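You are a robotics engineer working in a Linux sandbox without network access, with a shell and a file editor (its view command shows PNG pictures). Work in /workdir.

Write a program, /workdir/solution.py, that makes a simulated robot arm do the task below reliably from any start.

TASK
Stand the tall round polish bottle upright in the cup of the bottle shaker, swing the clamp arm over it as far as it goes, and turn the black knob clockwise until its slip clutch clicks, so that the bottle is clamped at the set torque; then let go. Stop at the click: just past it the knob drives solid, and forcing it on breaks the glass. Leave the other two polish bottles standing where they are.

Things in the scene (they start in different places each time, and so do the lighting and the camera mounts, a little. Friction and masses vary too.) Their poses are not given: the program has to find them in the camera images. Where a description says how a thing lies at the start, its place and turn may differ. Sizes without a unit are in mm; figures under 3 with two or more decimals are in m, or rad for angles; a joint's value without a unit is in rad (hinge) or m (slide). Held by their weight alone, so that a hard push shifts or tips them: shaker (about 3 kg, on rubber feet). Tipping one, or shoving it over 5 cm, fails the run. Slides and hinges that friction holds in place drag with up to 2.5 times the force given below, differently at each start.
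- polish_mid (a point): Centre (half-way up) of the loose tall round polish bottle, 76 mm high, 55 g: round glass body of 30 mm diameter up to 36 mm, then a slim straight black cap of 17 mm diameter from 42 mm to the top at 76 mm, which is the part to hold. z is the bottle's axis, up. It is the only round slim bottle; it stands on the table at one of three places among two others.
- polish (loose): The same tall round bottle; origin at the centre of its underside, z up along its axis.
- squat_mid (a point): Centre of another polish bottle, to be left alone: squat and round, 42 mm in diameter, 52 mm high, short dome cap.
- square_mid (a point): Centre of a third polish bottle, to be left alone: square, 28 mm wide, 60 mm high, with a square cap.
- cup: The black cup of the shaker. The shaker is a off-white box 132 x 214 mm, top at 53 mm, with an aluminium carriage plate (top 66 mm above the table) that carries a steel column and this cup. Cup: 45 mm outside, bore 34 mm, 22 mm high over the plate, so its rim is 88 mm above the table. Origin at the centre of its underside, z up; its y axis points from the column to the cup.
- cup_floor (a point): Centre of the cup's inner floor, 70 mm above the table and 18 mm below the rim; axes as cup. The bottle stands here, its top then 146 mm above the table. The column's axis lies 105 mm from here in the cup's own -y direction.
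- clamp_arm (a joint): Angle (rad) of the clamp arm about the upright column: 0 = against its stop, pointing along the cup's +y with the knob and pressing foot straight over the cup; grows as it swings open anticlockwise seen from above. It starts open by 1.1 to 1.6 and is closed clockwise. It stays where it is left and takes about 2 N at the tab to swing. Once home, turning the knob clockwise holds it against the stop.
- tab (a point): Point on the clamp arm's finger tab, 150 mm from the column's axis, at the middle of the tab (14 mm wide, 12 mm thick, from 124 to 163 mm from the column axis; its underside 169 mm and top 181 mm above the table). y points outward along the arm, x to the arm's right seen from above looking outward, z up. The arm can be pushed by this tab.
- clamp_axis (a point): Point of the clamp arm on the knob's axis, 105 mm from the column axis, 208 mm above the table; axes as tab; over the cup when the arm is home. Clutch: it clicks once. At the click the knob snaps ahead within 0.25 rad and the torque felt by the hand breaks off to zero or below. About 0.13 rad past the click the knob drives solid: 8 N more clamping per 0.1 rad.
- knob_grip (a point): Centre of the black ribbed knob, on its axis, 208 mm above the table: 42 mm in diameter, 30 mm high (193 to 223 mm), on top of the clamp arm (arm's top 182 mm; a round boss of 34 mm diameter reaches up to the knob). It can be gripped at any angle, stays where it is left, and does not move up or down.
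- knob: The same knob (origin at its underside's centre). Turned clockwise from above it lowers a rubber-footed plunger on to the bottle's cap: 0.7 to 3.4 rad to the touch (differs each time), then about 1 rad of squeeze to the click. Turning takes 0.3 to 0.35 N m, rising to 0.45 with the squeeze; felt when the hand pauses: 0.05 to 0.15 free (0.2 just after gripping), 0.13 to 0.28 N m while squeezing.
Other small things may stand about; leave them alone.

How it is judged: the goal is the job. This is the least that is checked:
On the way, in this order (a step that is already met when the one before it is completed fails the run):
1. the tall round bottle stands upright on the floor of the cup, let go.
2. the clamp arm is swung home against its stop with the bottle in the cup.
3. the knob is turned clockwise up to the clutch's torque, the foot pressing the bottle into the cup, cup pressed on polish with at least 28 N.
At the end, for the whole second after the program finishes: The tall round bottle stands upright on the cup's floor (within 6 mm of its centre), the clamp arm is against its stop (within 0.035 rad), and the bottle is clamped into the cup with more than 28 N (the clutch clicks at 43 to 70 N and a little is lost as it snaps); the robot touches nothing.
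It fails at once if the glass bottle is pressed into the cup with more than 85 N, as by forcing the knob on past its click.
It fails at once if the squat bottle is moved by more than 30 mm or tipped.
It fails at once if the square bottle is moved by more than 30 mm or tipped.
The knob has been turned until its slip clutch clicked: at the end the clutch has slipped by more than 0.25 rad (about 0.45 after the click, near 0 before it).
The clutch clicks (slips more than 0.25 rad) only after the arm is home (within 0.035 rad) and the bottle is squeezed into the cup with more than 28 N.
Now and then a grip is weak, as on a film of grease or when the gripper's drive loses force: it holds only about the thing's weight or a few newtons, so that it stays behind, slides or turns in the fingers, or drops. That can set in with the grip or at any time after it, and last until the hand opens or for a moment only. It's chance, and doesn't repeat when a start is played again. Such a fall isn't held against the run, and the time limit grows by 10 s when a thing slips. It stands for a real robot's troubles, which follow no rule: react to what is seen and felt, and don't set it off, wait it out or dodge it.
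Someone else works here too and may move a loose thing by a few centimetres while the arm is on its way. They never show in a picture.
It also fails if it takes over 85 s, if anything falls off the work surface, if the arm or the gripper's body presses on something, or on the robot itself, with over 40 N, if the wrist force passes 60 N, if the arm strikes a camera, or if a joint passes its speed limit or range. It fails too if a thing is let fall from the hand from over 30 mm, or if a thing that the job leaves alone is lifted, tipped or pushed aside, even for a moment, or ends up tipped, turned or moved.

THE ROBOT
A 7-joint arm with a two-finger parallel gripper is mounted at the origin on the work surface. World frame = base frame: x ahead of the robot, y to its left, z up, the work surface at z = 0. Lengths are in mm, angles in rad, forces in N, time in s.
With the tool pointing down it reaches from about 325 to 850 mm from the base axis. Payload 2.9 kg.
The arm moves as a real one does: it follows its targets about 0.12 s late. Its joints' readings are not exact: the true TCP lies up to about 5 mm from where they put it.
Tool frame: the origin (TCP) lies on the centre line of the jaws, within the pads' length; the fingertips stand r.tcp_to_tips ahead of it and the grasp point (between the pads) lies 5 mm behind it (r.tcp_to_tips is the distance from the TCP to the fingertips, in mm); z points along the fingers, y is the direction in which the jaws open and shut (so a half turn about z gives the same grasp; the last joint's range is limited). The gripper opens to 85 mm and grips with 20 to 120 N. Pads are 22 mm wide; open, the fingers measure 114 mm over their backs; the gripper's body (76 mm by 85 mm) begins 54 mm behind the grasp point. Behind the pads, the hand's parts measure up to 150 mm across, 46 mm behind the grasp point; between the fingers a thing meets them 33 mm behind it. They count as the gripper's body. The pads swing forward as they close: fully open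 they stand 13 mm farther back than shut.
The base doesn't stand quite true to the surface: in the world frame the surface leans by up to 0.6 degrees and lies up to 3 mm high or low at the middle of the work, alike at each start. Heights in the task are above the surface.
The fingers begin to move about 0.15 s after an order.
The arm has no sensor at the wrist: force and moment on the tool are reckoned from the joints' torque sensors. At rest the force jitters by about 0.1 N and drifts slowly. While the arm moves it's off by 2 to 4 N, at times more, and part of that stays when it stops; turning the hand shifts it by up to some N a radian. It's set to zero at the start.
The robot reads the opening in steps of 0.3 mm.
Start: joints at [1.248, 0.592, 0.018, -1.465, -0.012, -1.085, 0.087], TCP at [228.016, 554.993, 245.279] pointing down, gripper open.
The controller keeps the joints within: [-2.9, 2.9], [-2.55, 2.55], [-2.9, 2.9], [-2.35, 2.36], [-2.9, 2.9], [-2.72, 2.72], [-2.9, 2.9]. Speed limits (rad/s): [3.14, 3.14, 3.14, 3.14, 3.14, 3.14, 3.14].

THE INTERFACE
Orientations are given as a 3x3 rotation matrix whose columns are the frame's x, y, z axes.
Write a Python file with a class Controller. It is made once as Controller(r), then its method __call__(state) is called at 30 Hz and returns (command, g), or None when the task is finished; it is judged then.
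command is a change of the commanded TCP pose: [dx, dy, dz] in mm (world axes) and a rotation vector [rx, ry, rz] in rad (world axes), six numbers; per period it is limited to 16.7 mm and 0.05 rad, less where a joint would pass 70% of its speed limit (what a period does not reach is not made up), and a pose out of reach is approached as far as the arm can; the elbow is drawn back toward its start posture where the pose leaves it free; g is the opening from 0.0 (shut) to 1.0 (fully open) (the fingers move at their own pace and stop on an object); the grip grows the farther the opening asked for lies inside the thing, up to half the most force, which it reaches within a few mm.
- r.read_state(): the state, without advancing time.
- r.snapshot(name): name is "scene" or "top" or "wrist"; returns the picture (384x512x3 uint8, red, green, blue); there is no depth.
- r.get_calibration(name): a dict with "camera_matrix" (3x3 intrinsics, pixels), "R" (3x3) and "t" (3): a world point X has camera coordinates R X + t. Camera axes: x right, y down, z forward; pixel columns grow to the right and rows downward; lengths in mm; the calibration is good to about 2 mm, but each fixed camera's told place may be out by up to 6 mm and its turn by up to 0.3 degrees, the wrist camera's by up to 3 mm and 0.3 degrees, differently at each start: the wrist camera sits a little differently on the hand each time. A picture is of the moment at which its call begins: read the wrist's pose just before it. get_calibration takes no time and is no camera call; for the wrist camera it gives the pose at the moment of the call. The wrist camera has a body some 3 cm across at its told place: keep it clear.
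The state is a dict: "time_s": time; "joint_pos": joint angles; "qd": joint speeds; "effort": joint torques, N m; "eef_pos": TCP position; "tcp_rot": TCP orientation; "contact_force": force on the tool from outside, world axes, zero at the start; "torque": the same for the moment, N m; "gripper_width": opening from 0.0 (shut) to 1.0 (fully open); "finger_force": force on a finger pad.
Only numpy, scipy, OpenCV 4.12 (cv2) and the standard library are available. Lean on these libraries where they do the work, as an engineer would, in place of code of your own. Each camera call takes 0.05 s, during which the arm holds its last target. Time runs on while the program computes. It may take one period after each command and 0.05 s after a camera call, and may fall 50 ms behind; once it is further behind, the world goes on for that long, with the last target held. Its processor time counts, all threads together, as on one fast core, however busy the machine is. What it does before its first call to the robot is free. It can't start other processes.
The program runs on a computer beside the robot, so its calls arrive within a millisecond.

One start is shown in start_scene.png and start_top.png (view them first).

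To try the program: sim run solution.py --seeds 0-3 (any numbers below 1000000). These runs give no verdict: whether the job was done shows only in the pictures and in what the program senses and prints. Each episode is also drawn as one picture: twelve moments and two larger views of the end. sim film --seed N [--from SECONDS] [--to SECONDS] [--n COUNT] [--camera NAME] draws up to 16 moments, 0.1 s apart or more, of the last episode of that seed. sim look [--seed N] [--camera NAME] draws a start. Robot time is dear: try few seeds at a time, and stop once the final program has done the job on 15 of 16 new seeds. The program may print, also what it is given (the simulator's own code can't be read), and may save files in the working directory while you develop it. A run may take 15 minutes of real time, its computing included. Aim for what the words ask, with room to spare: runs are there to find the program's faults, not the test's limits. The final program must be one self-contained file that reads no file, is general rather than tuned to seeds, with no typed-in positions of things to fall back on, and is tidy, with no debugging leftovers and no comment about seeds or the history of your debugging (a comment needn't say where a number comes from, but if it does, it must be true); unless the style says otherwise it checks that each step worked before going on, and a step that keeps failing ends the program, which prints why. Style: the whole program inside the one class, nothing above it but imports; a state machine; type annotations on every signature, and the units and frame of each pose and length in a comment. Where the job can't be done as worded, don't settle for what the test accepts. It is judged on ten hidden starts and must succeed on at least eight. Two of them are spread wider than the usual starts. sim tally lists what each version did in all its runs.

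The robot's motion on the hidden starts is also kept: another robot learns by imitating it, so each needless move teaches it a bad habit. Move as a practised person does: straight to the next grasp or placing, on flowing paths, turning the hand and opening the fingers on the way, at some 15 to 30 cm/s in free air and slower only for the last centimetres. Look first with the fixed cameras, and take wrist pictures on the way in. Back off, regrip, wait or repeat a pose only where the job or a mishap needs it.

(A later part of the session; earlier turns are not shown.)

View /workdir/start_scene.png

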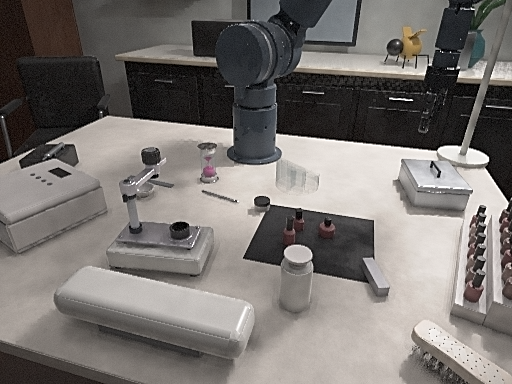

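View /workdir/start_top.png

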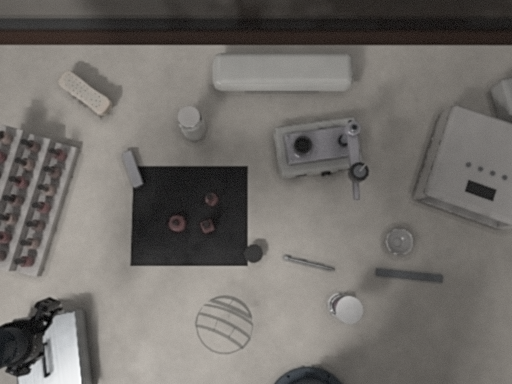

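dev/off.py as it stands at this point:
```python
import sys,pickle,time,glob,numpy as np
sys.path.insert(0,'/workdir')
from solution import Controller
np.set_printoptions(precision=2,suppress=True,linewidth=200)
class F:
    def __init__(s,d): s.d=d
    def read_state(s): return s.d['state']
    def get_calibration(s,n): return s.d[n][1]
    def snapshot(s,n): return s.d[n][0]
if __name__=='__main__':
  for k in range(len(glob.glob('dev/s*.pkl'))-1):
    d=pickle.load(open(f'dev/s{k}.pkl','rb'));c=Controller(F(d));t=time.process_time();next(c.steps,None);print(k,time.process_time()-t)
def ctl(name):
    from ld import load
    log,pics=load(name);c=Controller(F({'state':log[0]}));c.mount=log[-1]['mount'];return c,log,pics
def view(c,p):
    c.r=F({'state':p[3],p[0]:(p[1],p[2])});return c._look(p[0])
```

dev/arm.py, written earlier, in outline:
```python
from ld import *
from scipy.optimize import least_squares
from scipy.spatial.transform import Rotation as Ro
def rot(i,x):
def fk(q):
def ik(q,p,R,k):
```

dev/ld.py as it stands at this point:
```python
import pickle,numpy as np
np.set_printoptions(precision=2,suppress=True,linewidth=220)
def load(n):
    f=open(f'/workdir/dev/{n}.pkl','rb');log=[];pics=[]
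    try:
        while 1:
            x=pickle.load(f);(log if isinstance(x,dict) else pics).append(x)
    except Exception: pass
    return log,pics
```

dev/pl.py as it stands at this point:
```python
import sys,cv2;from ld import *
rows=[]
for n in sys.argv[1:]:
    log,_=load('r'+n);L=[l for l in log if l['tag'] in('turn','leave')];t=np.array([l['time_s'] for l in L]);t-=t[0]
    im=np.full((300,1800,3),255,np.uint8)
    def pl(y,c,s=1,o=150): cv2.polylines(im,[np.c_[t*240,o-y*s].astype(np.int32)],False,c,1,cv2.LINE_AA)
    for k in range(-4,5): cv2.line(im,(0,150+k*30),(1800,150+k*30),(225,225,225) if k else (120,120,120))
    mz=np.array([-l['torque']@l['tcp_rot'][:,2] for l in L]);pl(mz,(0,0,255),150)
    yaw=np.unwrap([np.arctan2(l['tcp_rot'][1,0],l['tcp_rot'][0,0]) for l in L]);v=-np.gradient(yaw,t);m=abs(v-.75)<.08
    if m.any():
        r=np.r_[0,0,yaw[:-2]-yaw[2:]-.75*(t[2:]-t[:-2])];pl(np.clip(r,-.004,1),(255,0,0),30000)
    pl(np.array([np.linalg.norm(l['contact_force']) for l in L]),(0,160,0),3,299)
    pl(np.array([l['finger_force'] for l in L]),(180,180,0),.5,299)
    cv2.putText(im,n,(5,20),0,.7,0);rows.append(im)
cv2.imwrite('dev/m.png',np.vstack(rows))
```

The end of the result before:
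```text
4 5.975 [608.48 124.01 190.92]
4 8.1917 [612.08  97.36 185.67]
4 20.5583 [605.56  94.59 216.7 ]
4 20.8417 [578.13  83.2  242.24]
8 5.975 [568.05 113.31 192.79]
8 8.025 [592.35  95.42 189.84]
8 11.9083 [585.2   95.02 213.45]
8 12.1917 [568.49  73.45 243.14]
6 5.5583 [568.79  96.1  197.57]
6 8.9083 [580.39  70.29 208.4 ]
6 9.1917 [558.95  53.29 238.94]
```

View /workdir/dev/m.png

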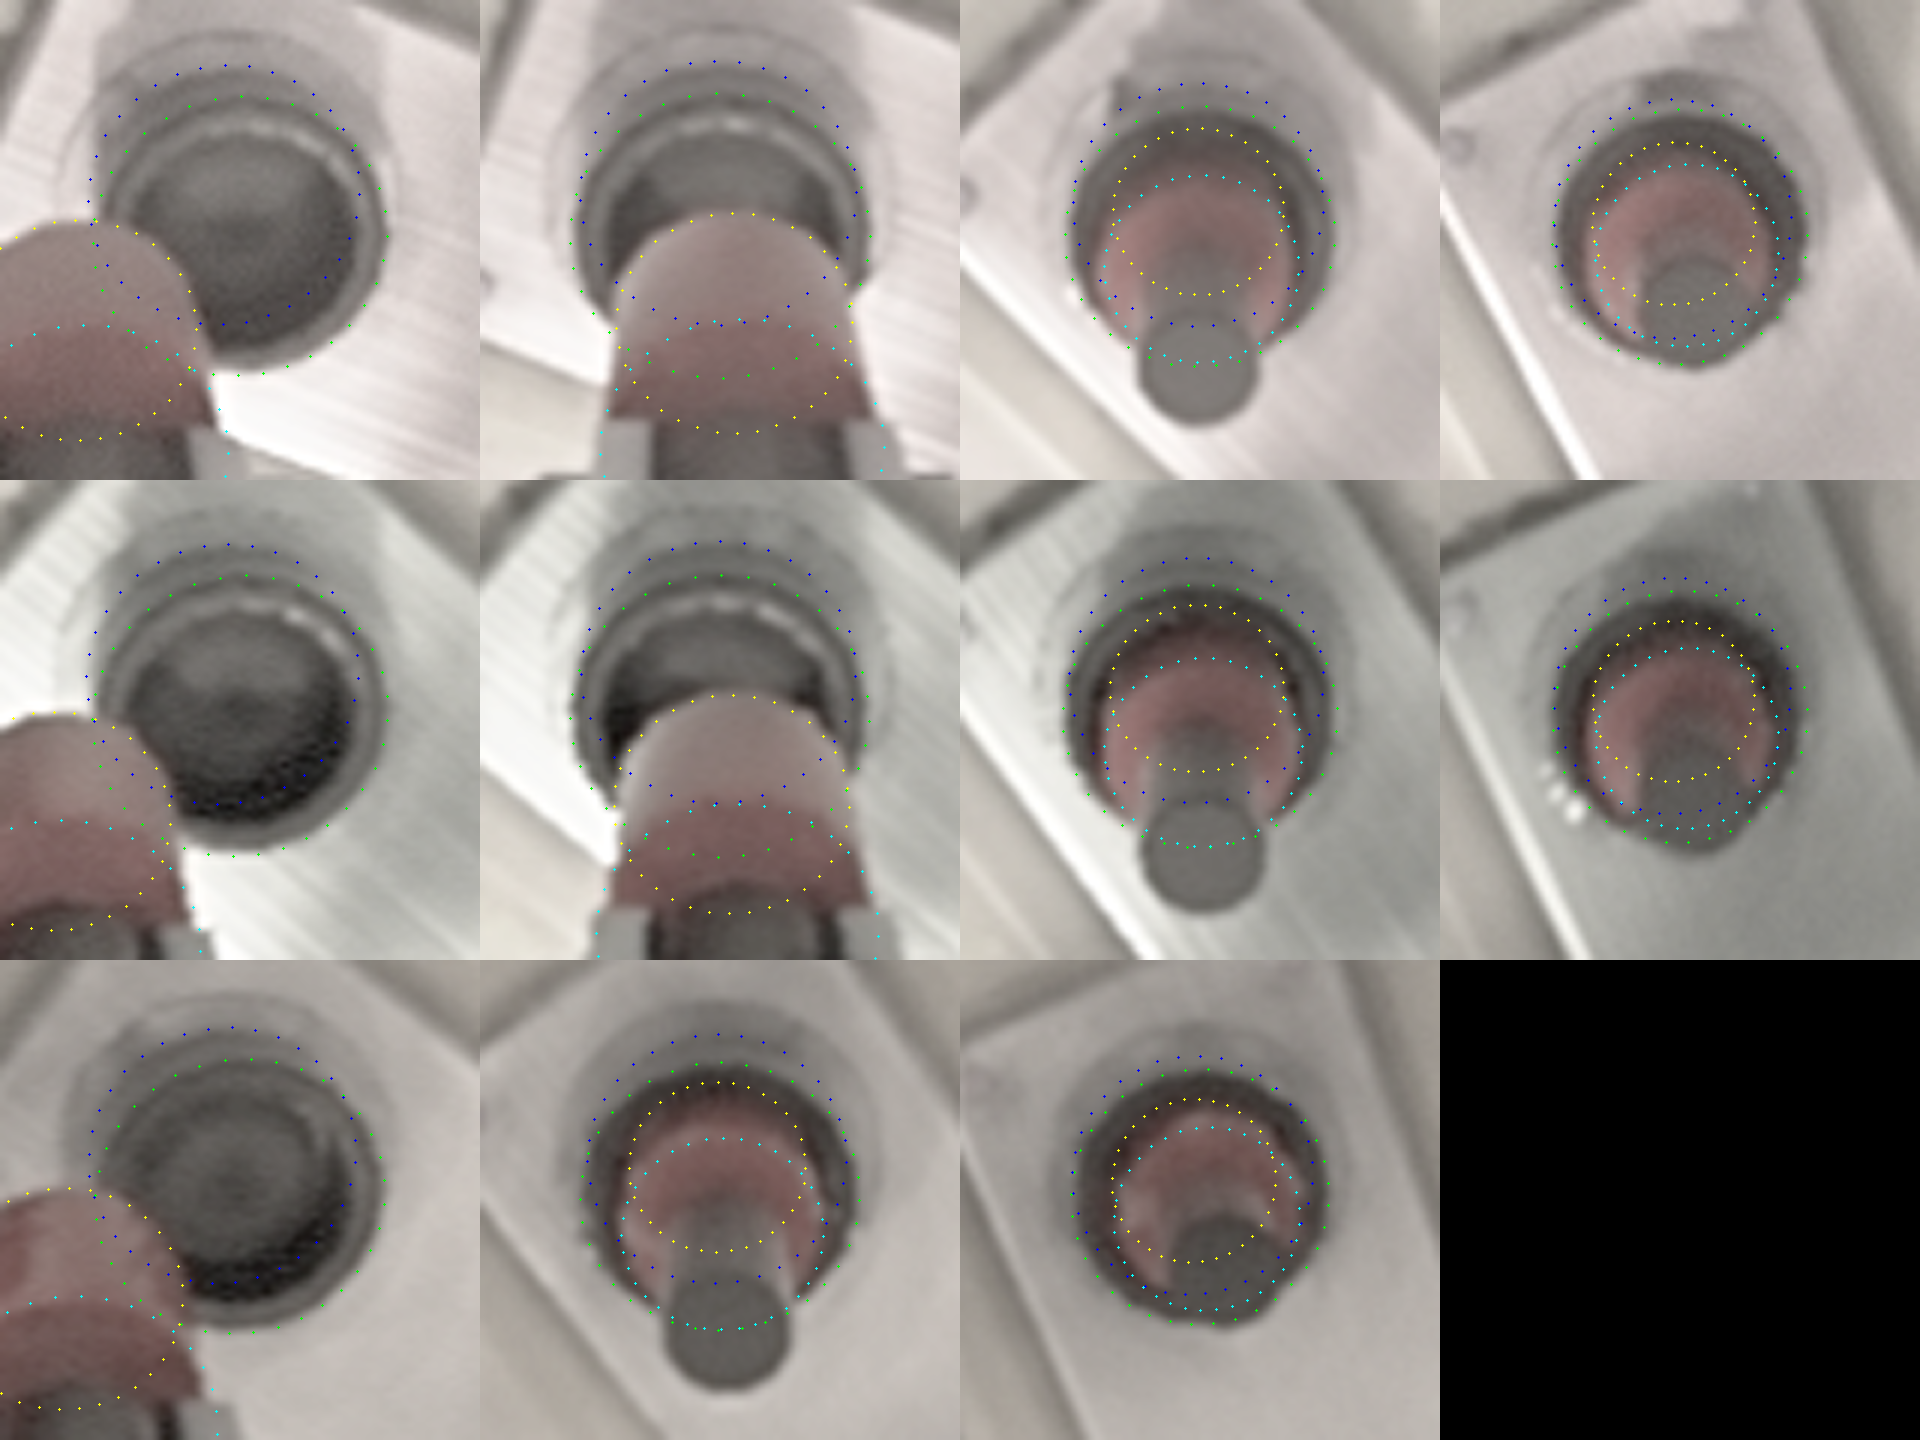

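```bash
cd /workdir && cat > dev/h5.py <<'E'
from off import *
import io,contextlib,cv2
rows=[]
for n in '4861':
    c,log,pics=ctl('r'+n)
    t0=[l for l in log if l['tag']=='carry'][0];P=[p for p in pics if p[0]=='wrist' and p[3]['time_s']<t0['time_s']]
    v=view(c,P[-1]);b,_=c._fit_upright(v,c._redness(v),t0['eef_pos']*[1,1,0]);o=[]
    for p in (P[1],P[2],P[-3],P[-1]):
        v=view(c,p);m=c._project(v,b+[0,0,30]);W=int(c._scale(v,b+[0,0,30])*85);K=480/W
        im=cv2.getRectSubPix(p[1][:,:,::-1].copy(),(W,W),tuple(m));im=cv2.resize((255*(im/255)**.8).astype(np.uint8),(480,480),interpolation=cv2.INTER_CUBIC)
        for r,z,col in((15,0,(0,255,255)),(15,36,(255,255,0)),(8.5,76,(0,255,0))):
            for q in c._project(v,b+np.c_[r*c._unit(np.arange(36)*np.pi/18),np.full(36,z)]): cv2.circle(im,tuple(((q-m+W/2)*K).astype(int)),1,col,-1)
        o.append(im)
    rows.append(np.hstack(o))
cv2.imwrite('dev/m.png',np.vstack(rows))
E
python3 dev/h5.py
```

View /workdir/dev/m.png

```text
DBG  bottle [591.3 405.9] 0.92 [] [591.6 405.   70.4]
DBG  bottle [412.6 262.3] 0.62 [] [411.9 261.4  70.5]
DBG  bottle [433.  365.1] 0.75 [] [432.5 365.5  70.7]
DBG  bottle [489.1 374.6] 0.88 [] [489.4 373.8  70.8]
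```

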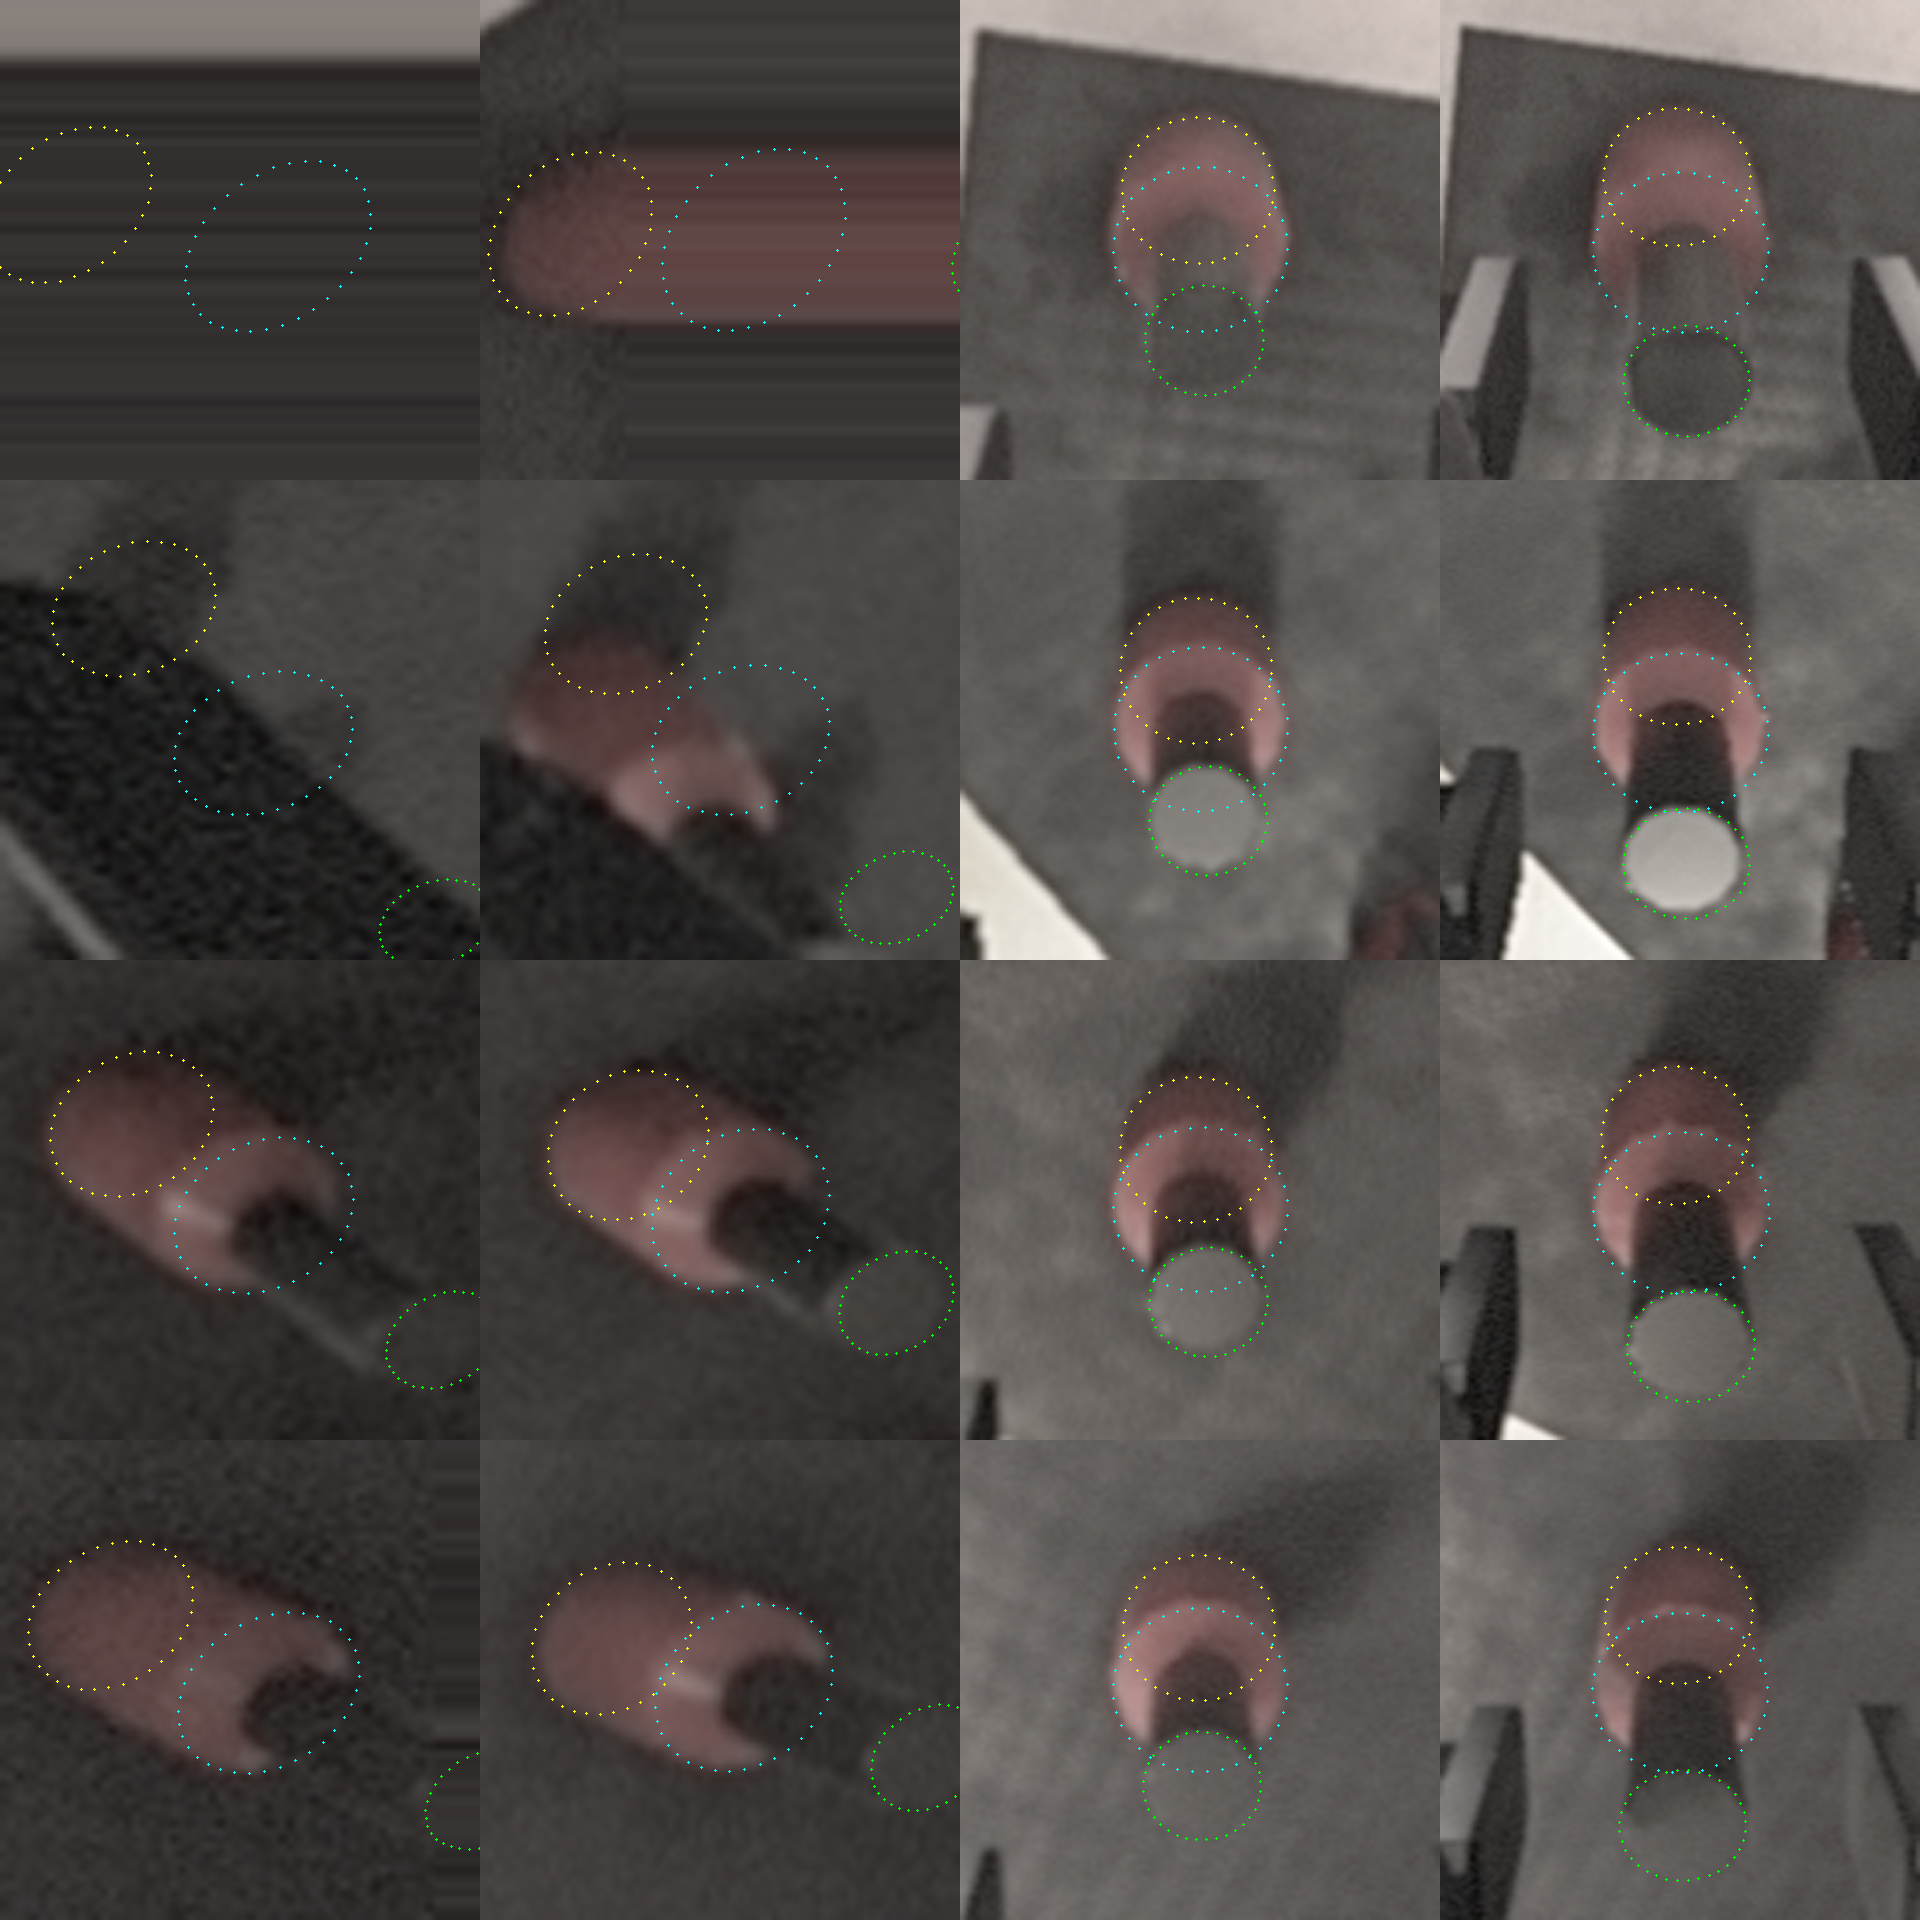

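```bash
cd /workdir && cat > dev/j.py <<'E'
import sys;from arm import *
log,_=load(sys.argv[1]);a,b=map(float,sys.argv[2:4]);t=np.array([l['time_s'] for l in log]);S=np.array([l['ref']+l['trim'] for l in log])
np.set_printoptions(precision=1)
for l in log:
    if a<=l['time_s']<=b:
        p,R,J=fk(l['joint_pos']);s=np.array([np.interp(l['time_s']-.12,t,S[:,i]) for i in range(3)])
        r=Ro.from_matrix(Ro.from_euler('ZYX',[l['goal'][3],0,np.pi]).as_matrix()@R.T).as_rotvec()
        print(f"{l['time_s']:.2f} e",l['ref']-p,'trim',l['trim'],'rot',r*1000,'dq',np.linalg.pinv(J)@np.r_[s-p,r]*1000,'qd',(l['qd']*1000).round().astype(int))
E
python3 dev/j.py r4 6.3 7.55; echo; python3 dev/j.py r2 6.9 8.3
```

```text
6.33 e [ -1.3   2.1 -13.5] trim [-1.8 -1.4 -7. ] rot [-1.2  8.4  2.9] dq [  0.   15.6   0.5 -11.8   0.8  19.   -3.1] qd [ -4  18   5 -40  -1 123  -8]
6.36 e [ -1.8   1.7 -14.3] trim [-2.1 -1.2 -7. ] rot [-1.8 10.2  2.4] dq [  0.1  17.1   0.4 -12.1   0.7  18.9  -2.5] qd [ 12  49   7 -42   0 127   1]
6.39 e [ -1.9   1.3 -14.2] trim [-2.3 -1.2 -7. ] rot [-2.  10.6  1.9] dq [  0.2  17.3   0.2 -12.3   0.7  18.8  -2. ] qd [  5  82   8 -55   2 130   1]
6.42 e [ -1.6   1.3 -13.2] trim [-2.5 -1.  -7. ] rot [-1.9  9.6  1.8] dq [  0.6  16.3  -0.  -12.1   0.7  18.6  -1.6] qd [ -6 105   0 -70   0 128   2]
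6.46 e [ -1.1   1.7 -11.8] trim [-2.5 -0.8 -7. ] rot [-1.4  7.8  2.2] dq [  1.4  14.8   0.  -11.6   0.8  18.5  -1.3] qd [-12 111  -4 -78  -3 123  -1]
6.49 e [ -0.4   2.1 -10.1] trim [-2.5 -0.5 -7. ] rot [-0.7  5.8  2.6] dq [  2.   13.1   0.1 -11.1   0.9  18.4  -1.1] qd [ -4 106  -2 -76   0 119   0]
6.53 e [ 0.2  2.3 -8.5] trim [-2.4 -0.2 -7. ] rot [-0.2  3.9  2.6] dq [  2.3  11.6  -0.  -10.6   1.   18.3  -1. ] qd [  5  99   3 -68   2 114   1]
6.56 e [ 0.8  2.2 -6.9] trim [-2.2  0.1 -7. ] rot [0.  2.3 2.3] dq [  2.4  10.3  -0.2 -10.    1.1  18.1  -0.7] qd [  8  94   6 -55   2 104   0]
6.59 e [ 1.2  2.  -5.4] trim [-2.   0.3 -7. ] rot [0.2 1.  2. ] dq [ 2.6  9.2 -0.4 -9.4  1.  17.7 -0.4] qd [  3  84   2 -39  -1  92  -1]
6.62 e [ 1.3  2.1 -4.2] trim [-1.8  0.6 -7. ] rot [0.5 0.1 2. ] dq [ 3.1  8.4 -0.4 -8.8  1.1 17.3  0.1] qd [ -6  71  -2 -26  -1  79   0]
6.66 e [ 1.3  2.4 -3.3] trim [-1.6  0.9 -7. ] rot [ 0.8 -0.3  3.8] dq [ 3.5  7.8  0.2 -8.5  0.8 16.9 -0.7] qd [ -7  62  -6 -13  -2  66  35]
6.69 e [ 1.2  2.5 -2.7] trim [-1.5  1.3 -7. ] rot [ 0.9 -0.5  4.8] dq [ 3.9  7.5  0.4 -8.3  0.7 16.5 -1. ] qd [-6 50 14 -4  0 50 28]
6.72 e [ 0.9  2.  -2.2] trim [-1.4  1.5 -7. ] rot [ 0.3 -0.6  5.2] dq [ 3.9  7.2  0.2 -8.3  0.2 16.2 -1.3] qd [ 1 43 31  6 -2 44 28]
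6.76 e [ 0.7  1.  -1.9] trim [-1.3  1.5 -7. ] rot [-0.5 -0.6  5. ] dq [ 3.7  7.  -0.3 -8.4 -0.4 15.8 -1.4] qd [10 35 39  2  3 37 29]
6.79 e [ 0.6 -0.  -1.6] trim [-1.3  1.3 -7. ] rot [-1.4 -0.8  4.7] dq [ 3.5  6.9 -1.  -8.3 -1.  15.6 -1.4] qd [ 7 32 38  0  1 31 27]
6.83 e [ 0.5 -0.8 -1.5] trim [-1.2  1.  -7. ] rot [-2.2 -0.9  4.6] dq [ 3.5  6.8 -1.5 -8.4 -1.5 15.5 -1.4] qd [-1 25 31  1 -2 30 20]
6.86 e [ 0.3 -1.3 -1.5] trim [-1.2  0.8 -7. ] rot [-2.7 -0.7  4.7] dq [ 3.5  6.8 -1.9 -8.7 -1.9 15.5 -1.5] qd [-7 21 18  1 -3 32 15]
6.89 e [ 0.1 -1.5 -1.6] trim [-1.2  0.6 -7. ] rot [-3.1 -0.4  4.8] dq [ 3.3  6.8 -2.  -9.  -2.1 15.5 -1.9] qd [-5 19 12 -2  0 32  7]
6.92 e [-0.2 -1.7 -1.7] trim [-1.3  0.3 -7. ] rot [-3.3  0.1  4.6] dq [ 2.8  6.9 -2.2 -9.4 -2.  15.5 -2.3] qd [  2  17  13  -2 -29  33   1]
6.96 e [-0.6 -1.8 -1.9] trim [-1.4  0.1 -7. ] rot [-2.6  0.9  3.4] dq [ 1.9  6.9 -2.1 -9.9 -1.1 15.4 -2.4] qd [  4  16  14 -14 -42  41   0]
6.99 e [-0.5 -1.7 -2. ] trim [-1.5 -0.2 -7. ] rot [-2.   1.   2.3] dq [ 1.1  7.  -1.9 -9.8 -0.4 15.4 -2.4] qd [  2  13   9 -32 -29  36   0]
7.03 e [-0.3 -1.6 -1.9] trim [-1.5 -0.4 -7. ] rot [-1.5  0.6  1.6] dq [ 0.6  6.9 -1.8 -9.5 -0.  15.5 -2.4] qd [ -1  17  11 -34 -14  37  -1]
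7.06 e [ 0.  -1.6 -1.7] trim [-1.4 -0.6 -7. ] rot [-1.3  0.2  1.3] dq [ 0.2  6.8 -1.9 -9.4  0.1 15.6 -2.6] qd [ -1  17   7 -36 -10  39   0]
7.09 e [ 0.3 -1.5 -1.6] trim [-1.3 -0.8 -7. ] rot [-1.1 -0.1  0.9] dq [-0.3  6.6 -1.9 -9.3  0.3 15.8 -2.8] qd [  0  15   9 -33 -11  38  -2]
7.12 e [ 0.5 -1.6 -1.5] trim [-1.2 -1.1 -7. ] rot [-0.9 -0.2  0.4] dq [-0.9  6.7 -1.9 -9.1  0.4 15.8 -3. ] qd [  3  14   8 -25 -14  38   0]
7.16 e [ 0.5 -1.7 -1.6] trim [-1.2 -1.3 -7. ] rot [-0.8 -0.1 -0.1] dq [-1.5  6.8 -1.9 -8.9  0.6 15.7 -3.1] qd [  3  18  10 -17 -13  38   0]
7.19 e [ 0.4 -1.8 -1.6] trim [-1.1 -1.6 -7. ] rot [-0.7 -0.  -0.7] dq [-2.   6.9 -1.9 -8.8  0.8 15.6 -3.3] qd [  0  19  11 -13 -12  32  -1]
7.22 e [ 0.4 -1.9 -1.6] trim [-1.1 -1.9 -7. ] rot [-0.6  0.  -1.2] dq [-2.6  6.9 -2.  -8.8  0.9 15.5 -3.4] qd [ -5  21  16 -10 -10  33  -1]
7.26 e [ 0.2 -1.9 -1.6] trim [-1.1 -2.2 -7. ] rot [-0.7  0.1 -1.4] dq [-2.8  6.8 -2.1 -8.9  0.9 15.4 -3.6] qd [-17  21  14  -9 -11  33   1]
7.29 e [ 0.1 -1.6 -1.6] trim [-1.1 -2.3 -7. ] rot [-0.7  0.2 -1. ] dq [-2.7  6.7 -2.1 -9.   0.9 15.4 -3.7] qd [-30  21   9 -10 -10  32   0]
7.33 e [-0.  -0.9 -1.6] trim [-1.1 -2.4 -7. ] rot [-0.6  0.1 -0.3] dq [-2.4  6.6 -1.8 -9.2  0.9 15.5 -3.9] qd [-35  21   5 -12 -12  31  -1]
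7.36 e [-0.1 -0.2 -1.6] trim [-1.1 -2.2 -7. ] rot [-0.3  0.1  0.4] dq [-2.   6.4 -1.5 -9.3  0.9 15.5 -4.1] qd [-33  20   5 -16 -10  33   2]
7.39 e [-0.2  0.4 -1.6] trim [-1.2 -2.1 -7. ] rot [-0.1  0.1  1.2] dq [-1.6  6.3 -1.3 -9.3  0.9 15.5 -4.2] qd [-26  20   5 -19  -9  36  -1]
7.42 e [-0.2  0.9 -1.6] trim [-1.2 -1.9 -7. ] rot [ 0.  -0.   1.7] dq [-1.1  6.3 -1.1 -9.3  0.9 15.6 -4.2] qd [-21  21   7 -16  -9  34   1]
7.46 e [-0.2  1.2 -1.5] trim [-1.2 -1.6 -7. ] rot [ 0.1 -0.   2. ] dq [-0.7  6.2 -1.  -9.3  0.9 15.6 -3.9] qd [-14  21   8 -17  -7  34   1]
7.49 e [-0.2  1.4 -1.5] trim [-1.2 -1.4 -7. ] rot [ 0.1 -0.1  2. ] dq [-0.2  6.2 -1.  -9.3  0.9 15.6 -3.5] qd [-10  18   7 -18  -5  35   0]
7.53 e [-0.2  1.3 -1.5] trim [-1.3 -1.3 -7. ] rot [ 0.1 -0.1  1.8] dq [ 0.1  6.3 -1.  -9.2  0.9 15.6 -3. ] qd [ -2  20  11 -16  -5  34   1]

6.91 e [ 1.5  1.9 -2.6] trim [-2.4 -0.2 -9.2] rot [0.3 1.7 1.9] dq [ 1.2 10.6 -0.  -9.5  1.2 18.4 -1.6] qd [  8 111   9 -55   3 105  -1]
6.94 e [ 2.   1.7 -0.8] trim [-2.   0.  -8.5] rot [ 0.3 -0.   1.6] dq [ 1.4  9.  -0.2 -8.8  1.3 17.8 -1.3] qd [  2  90   1 -37   1  80   0]
6.97 e [2.3 1.9 0.5] trim [-1.6  0.3 -7.9] rot [ 0.5 -1.2  1.8] dq [ 2.   7.8 -0.1 -8.1  1.3 17.2 -0.9] qd [ -8  67  -6 -16  -3  51  -1]
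7.01 e [2.3 2.2 1.2] trim [-1.3  0.7 -7.3] rot [ 0.8 -1.9  2.1] dq [ 2.7  7.1  0.1 -7.6  1.4 16.5 -0.4] qd [-7 44 -5  4 -2 26 -2]
7.04 e [2.2 2.3 1.5] trim [-1.   1.  -6.9] rot [ 0.9 -2.1  2.6] dq [ 3.   6.6  0.4 -7.   1.3 15.7 -0.3] qd [ 2 23 -1  9  0  6 57]
7.08 e [2.3 2.2 1.5] trim [-0.7  1.3 -6.5] rot [ 0.9 -2.6  3.9] dq [ 2.9  6.4  0.9 -5.9  0.8 15.  -1. ] qd [ 9  6  3 -4  2 -2 26]
7.11 e [2.4 2.  1.5] trim [-0.3  1.6 -6.2] rot [ 0.8 -2.8  4.7] dq [ 2.9  6.5  1.3 -4.7  0.4 14.1 -1.2] qd [ 6 -3  2  0  4 -1 36]
7.14 e [2.2 1.9 1.3] trim [-0.   1.8 -6. ] rot [ 0.8 -2.5  5.8] dq [ 3.1  6.7  1.7 -4.  -0.  13.3 -1.4] qd [-1 -3 -3  6 -2  2 32]
7.17 e [2.2 2.1 1.2] trim [ 0.3  2.1 -5.8] rot [ 0.9 -2.3  7. ] dq [ 3.6  6.9  2.3 -3.3 -0.3 12.5 -1.5] qd [-8 -4  2 -1 -4 -2 32]
7.21 e [2.2 2.  1.2] trim [ 0.6  2.4 -5.6] rot [ 0.6 -2.4  7.9] dq [ 3.8  7.1  2.6 -2.3 -0.9 11.8 -1.6] qd [-6  2 23 -2  1  1 31]
7.24 e [2.1 1.4 1.4] trim [ 0.9  2.6 -5.4] rot [ 0.  -2.5  8.2] dq [ 3.7  7.   2.4 -1.4 -1.6 11.  -1.6] qd [ 6  5 37  3  2 -1 28]
7.28 e [2.  0.5 1.6] trim [ 1.1  2.4 -5.1] rot [-0.9 -2.7  7.9] dq [ 3.4  6.9  1.9 -0.6 -2.4 10.2 -1.6] qd [11  2 43 -3  1  0 30]
7.31 e [ 1.8 -0.5  1.7] trim [ 1.4  2.2 -4.8] rot [-1.8 -2.8  7.5] dq [ 3.1  6.8  1.3 -0.  -3.1  9.6 -1.4] qd [ 3  0 36 21  2 -5 26]
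7.34 e [ 0.9 -1.2  1.5] trim [ 1.4  1.8 -4.6] rot [-2.5 -1.5  7.4] dq [ 3.2  6.8  0.8 -0.5 -3.6  8.8 -1.4] qd [-7  2 29 58 -2  5 17]
7.38 e [-0.5 -1.6  1. ] trim [ 1.   1.6 -4.6] rot [-3.1  0.8  7.4] dq [ 3.2  6.8  0.3 -1.7 -3.9  7.7 -1.6] qd [-6 -4 21 64 -2  2 11]
7.41 e [-1.8 -1.8  0.4] trim [ 0.5  1.3 -4.7] rot [-3.2  2.9  7. ] dq [ 2.7  6.9  0.1 -2.8 -3.7  6.7 -1.9] qd [  3  -4  17  57 -37   0   3]
7.44 e [-3.  -1.8 -0.2] trim [-0.2  1.1 -4.8] rot [-2.5  4.8  5.6] dq [ 1.8  6.7  0.  -4.1 -2.7  5.9 -2.2] qd [  5  -2  15  47 -44   4   0]
7.47 e [-3.8 -1.8 -0.6] trim [-0.8  0.8 -5. ] rot [-1.9  6.   4.3] dq [ 1.1  6.2 -0.2 -5.7 -1.7  5.8 -2.5] qd [  4   0   9  18 -28   1   1]
7.51 e [-3.8 -1.8 -0.6] trim [-1.3  0.6 -5. ] rot [-1.5  6.   3.8] dq [ 0.7  5.6 -0.5 -7.  -1.   6.6 -2.9] qd [  0  -1   3 -12  -9  -4   0]
7.54 e [-3.5 -1.7 -0.4] trim [-1.7  0.3 -5. ] rot [-1.4  5.3  3.8] dq [ 0.6  4.8 -0.8 -8.5 -0.6  8.  -3.5] qd [-2  4 -2 -6 -1 -1  1]
7.58 e [-3.5 -1.6 -0.3] trim [-2.2  0.1 -5.1] rot [-1.4  5.3  3.9] dq [  0.6   4.   -1.3 -10.6  -0.2   9.2  -4.3] qd [-3  4  2  5 -3  4 -1]
7.61 e [-3.7 -1.6 -0.4] trim [-2.7 -0.1 -5.1] rot [-1.3  5.5  3.8] dq [  0.5   3.3  -1.6 -12.5   0.3  10.3  -5. ] qd [ 2 -4  0  1 -5  0 -1]
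7.64 e [-3.7 -1.6 -0.5] trim [-3.3 -0.3 -5.2] rot [-1.1  5.6  3.6] dq [  0.2   2.9  -1.9 -13.9   0.8  11.2  -5.6] qd [ 3 -3  0 -3 -4  0  1]
7.67 e [-3.7 -1.6 -0.6] trim [-3.8 -0.6 -5.3] rot [-1.   5.7  3.4] dq [ -0.    2.4  -2.2 -15.3   1.1  11.9  -6.1] qd [ 1  2  2  3 -5  2 -1]
7.71 e [-3.7 -1.6 -0.5] trim [-4.3 -0.8 -5.4] rot [-1.   5.7  3.3] dq [ -0.1   1.7  -2.6 -16.7   1.5  12.6  -6.6] qd [ -2   1   1 -18  -4   7  -1]
7.74 e [-2.9 -1.5 -0.1] trim [-4.6 -1.  -5.3] rot [-0.8  4.3  2.3] dq [ -0.2   1.1  -2.9 -16.9   1.9  13.6  -6.2] qd [  0  -3  -4 -64  -1  -3 -42]
7.78 e [-1.3 -1.4  0.6] trim [-4.5 -1.2 -5.1] rot [-0.7  1.6  1.7] dq [ -0.3   0.6  -3.1 -16.1   2.   14.9  -6. ] qd [ -1   0  -2 -87   2  -5 -18]
7.81 e [ 0.4 -1.3  1.5] trim [-4.1 -1.4 -4.7] rot [-0.6 -1.4  1. ] dq [ -0.6  -0.2  -3.2 -14.9   2.1  16.   -5.7] qd [  1   6   2 -84   1   0 -23]
7.84 e [ 2.1 -1.3  2.4] trim [-3.5 -1.6 -4.2] rot [-0.6 -4.4  0.4] dq [ -1.   -1.   -3.3 -13.4   2.1  16.7  -5.5] qd [  2   2   3 -77   3  -3 -14]
7.88 e [ 3.4 -1.3  2.9] trim [-2.8 -1.7 -3.7] rot [-0.6 -6.5 -0. ] dq [ -1.3  -1.2  -3.2 -11.6   1.9  16.8  -5.2] qd [  0 -13   1 -49   2  -3 -11]
7.91 e [ 3.8 -1.2  2.8] trim [-2.3 -1.9 -3.3] rot [-0.6 -6.8 -0.2] dq [-1.8 -0.7 -2.9 -9.9  1.6 15.9 -5. ] qd [ -1 -29  -2  -5  -1   0  -8]
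7.94 e [ 3.2 -1.2  2. ] trim [-1.9 -2.1 -3.2] rot [-0.5 -5.1 -0.4] dq [-2.4  0.5 -2.4 -8.5  1.3 14.  -4.8] qd [  0 -38   0  22  -5  12  -4]
7.97 e [ 2.6 -1.   1.1] trim [-1.7 -2.2 -3.3] rot [-0.  -3.2 -1.1] dq [-3.4  1.9 -1.6 -6.7  1.4 11.8 -4.5] qd [  5 -39  -3  -1 -39  -3  -2]
8.01 e [ 2.7 -0.8  0.4] trim [-1.3 -2.3 -3.4] rot [ 0.9 -3.3 -2. ] dq [-4.4  3.1 -0.7 -4.6  1.9 11.  -4.2] qd [ -2 -27   1  -5 -30 -65  -1]
8.04 e [ 3.4 -0.6 -0. ] trim [-0.7 -2.3 -3.4] rot [ 1.4 -5.  -2.7] dq [-5.   4.1 -0.2 -3.   2.1 12.1 -3.9] qd [ -9 -21  16  -6 -14 -71  -1]
8.07 e [ 3.9 -0.7 -0.3] trim [ 0.  -2.4 -3.4] rot [ 1.1 -6.5 -3. ] dq [-5.3  4.8 -0.4 -2.2  1.7 13.5 -3.7] qd [-17 -13  29   2  -4 -43  -1]
8.11 e [ 4.  -0.8 -0.5] trim [ 0.7 -2.6 -3.4] rot [ 0.7 -7.  -3.2] dq [-5.2  5.5 -0.6 -1.8  1.4 14.3 -3.4] qd [-25  -6  29   5  -8 -19   0]
8.14 e [ 4.  -0.7 -0.5] trim [ 1.2 -2.7 -3.4] rot [ 0.4 -7.5 -3.1] dq [-5.   6.1 -0.5 -0.8  0.9 14.4 -2.9] qd [-31   5  21  21 -12 -25  -1]
8.18 e [ 3.5 -0.4 -0.7] trim [ 1.5 -2.7 -3.4] rot [ 0.2 -7.2 -2.9] dq [-4.7  6.7 -0.4 -0.3  0.6 14.2 -2.5] qd [-39   9  26  62 -15 -24  -2]
8.21 e [ 2.3  0.  -1.4] trim [ 1.7 -2.6 -3.4] rot [ 0.1 -5.8 -2.6] dq [-4.2  7.3 -0.4 -0.9  0.6 14.  -2.2] qd [-39   0  19  82 -20 -26   0]
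8.24 e [ 0.9  0.5 -2.5] trim [ 1.5 -2.4 -3.4] rot [ 0.2 -3.7 -2.2] dq [-3.6  8.2 -0.3 -2.   0.6 14.  -2. ] qd [-34 -10  14  85 -17 -24   0]
8.28 e [-0.7  1.  -3.8] trim [ 1.1 -2.2 -3.4] rot [ 0.3 -1.3 -1.9] dq [-3.   9.2 -0.2 -3.6  0.8 14.  -1.8] qd [-28  -7  12  78 -17 -13   0]
```

```bash
cd /workdir && python3 - <<'E'
import sys;sys.path.insert(0,'dev')
from ld import *
for n in '1234567':
    log,_=load('r'+n);L=[l for l in log if l['tag']=='swing' and l['gripper_width']>.9];i=log.index(L[-1]) if 0 else 0
    f=np.array([l['finger_force'] for l in L]);p=np.array([l['eef_pos'][:2] for l in L]);k=f.argmax() if f[-15:].max()>=f.max() else len(f)-15+f[-15:].argmax()
    print(n,' '.join(f'{x:.1f}' for x in f[k-45:]));print('  ',' '.join(f'{x:3.0f}' for x in np.linalg.norm(p[k-45:]-p[k],axis=1)))
E
python3 dev/pl.py 4 5 6 7
```

View /workdir/dev/m.png

```text
1 0.7 1.1 1.2 1.2 1.3 1.0 1.2 1.0 0.8 1.0 1.0 1.2 1.5 1.6 1.7 1.8 1.8 1.8 1.8 1.8 1.8 1.8 1.8 1.8 1.9 1.9 1.9 1.7 1.7 1.6 1.5 1.1 1.2 1.1 1.1 1.1 1.0 0.9 0.9 0.9 0.9 0.9 1.0 2.1 2.8 3.7
   137 133 129 126 122 117 112 108 103  99  95  90  86  82  78  74  69  65  61  57  53  49  45  42  38  34  31  28  25  22  19  17  15  13  11   9   7   6   4   3   2   1   0   0   0   0
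2 1.4 1.4 1.4 1.4 1.4 1.4 1.4 1.4 1.4 1.4 1.5 1.5 1.5 1.6 1.6 1.6 1.6 1.5 1.5 1.5 1.4 1.4 1.4 1.4 1.4 1.4 1.4 1.3 1.4 1.4 1.4 1.4 1.4 1.4 1.4 1.4 1.5 1.5 1.5 1.5 1.5 1.5 1.5 2.1 2.7 3.3
   114 110 106 103  99  95  91  87  83  79  75  71  67  63  58  54  50  45  41  37  33  30  27  24  22  19  17  15  13  11  10   8   6   5   4   4   3   3   3   3   2   2   2   1   0   0
3 1.8 0.5 0.9 1.1 1.1 1.2 1.2 1.3 1.2 1.3 1.3 1.4 1.4 1.5 1.6 1.6 1.6 1.6 1.7 1.7 1.8 1.9 1.9 2.0 2.1 1.5 1.7 1.6 1.6 1.6 1.5 1.5 1.5 1.5 1.5 1.5 1.5 1.3 1.2 1.2 1.2 1.2 2.0 2.7 3.6 4.5
   132 128 124 120 116 112 108 104 100  96  93  89  85  81  77  73  68  63  59  55  50  46  42  37  33  29  26  23  20  17  15  12  11   9   7   6   5   3   2   2   1   1   0   0   0   0
4 1.7 1.7 1.7 1.7 1.7 1.7 1.7 1.8 1.9 2.0 1.9 1.9 1.8 1.8 1.8 1.8 1.7 1.7 1.7 1.7 1.7 1.7 1.7 1.7 1.7 1.7 1.7 1.7 1.7 1.7 1.7 1.7 1.7 1.7 1.6 1.6 1.6 1.6 1.6 1.6 1.6 1.6 1.7 2.7 3.3 4.0
   118 115 111 108 104  99  95  91  86  82  77  72  67  62  57  53  48  44  40  36  33  30  27  25  22  20  17  15  13  11   9   7   6   5   4   4   4   4   3   3   3   2   1   0   0   0
5 2.1 2.1 2.1 2.1 2.1 2.2 2.2 2.2 2.2 2.2 2.2 2.2 2.2 2.3 2.3 2.3 2.2 2.2 2.1 2.1 2.1 2.1 2.1 2.0 2.0 2.0 2.0 1.9 2.0 2.0 2.0 2.0 2.0 2.1 2.1 2.1 2.1 2.1 2.1 2.1 2.1 2.3 2.7 3.1 3.7 4.3
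   124 121 117 113 109 105 101  97  93  88  84  79  75  70  65  60  55  50  45  41  36  32  28  25  22  19  17  15  13  11   9   7   5   4   3   2   2   1   1   1   1   0   0   0   0   0
6 1.5 1.4 1.4 1.4 1.4 1.4 1.4 1.4 1.4 1.4 1.3 1.3 1.3 1.3 1.3 1.3 1.4 1.4 1.5 1.4 1.4 1.4 1.3 1.3 1.3 1.3 1.3 1.3 1.3 1.3 1.4 1.4 1.3 1.1 1.1 1.1 1.2 1.2 1.4 1.6 1.7 1.9 2.0 2.0 2.0 2.7
   130 127 123 119 115 111 107 104  99  95  91  86  82  78  74  70  66  62  57  53  49  44  40  36  33  29  26  23  21  18  16  14  11   9   7   5   4   3   2   2   2   1   1   1   0   0
7 1.8 1.8 1.8 1.8 1.8 1.8 1.8 1.8 1.9 1.9 1.8 1.8 1.8 1.8 1.8 1.8 1.8 1.8 1.8 1.8 1.9 1.9 2.0 1.9 1.9 1.8 1.8 1.7 1.7 1.7 1.7 1.7 1.7 1.7 1.7 1.8 1.8 1.8 1.8 1.9 1.9 1.9 2.3 2.5 2.9 3.3
   134 130 126 123 119 115 111 108 104 100  96  91  87  82  78  74  70  66  61  57  53  48  44  39  35  30  27  23  21  19  17  15  13  11   9   7   6   5   3   2   1   0   0   0   0   0
```

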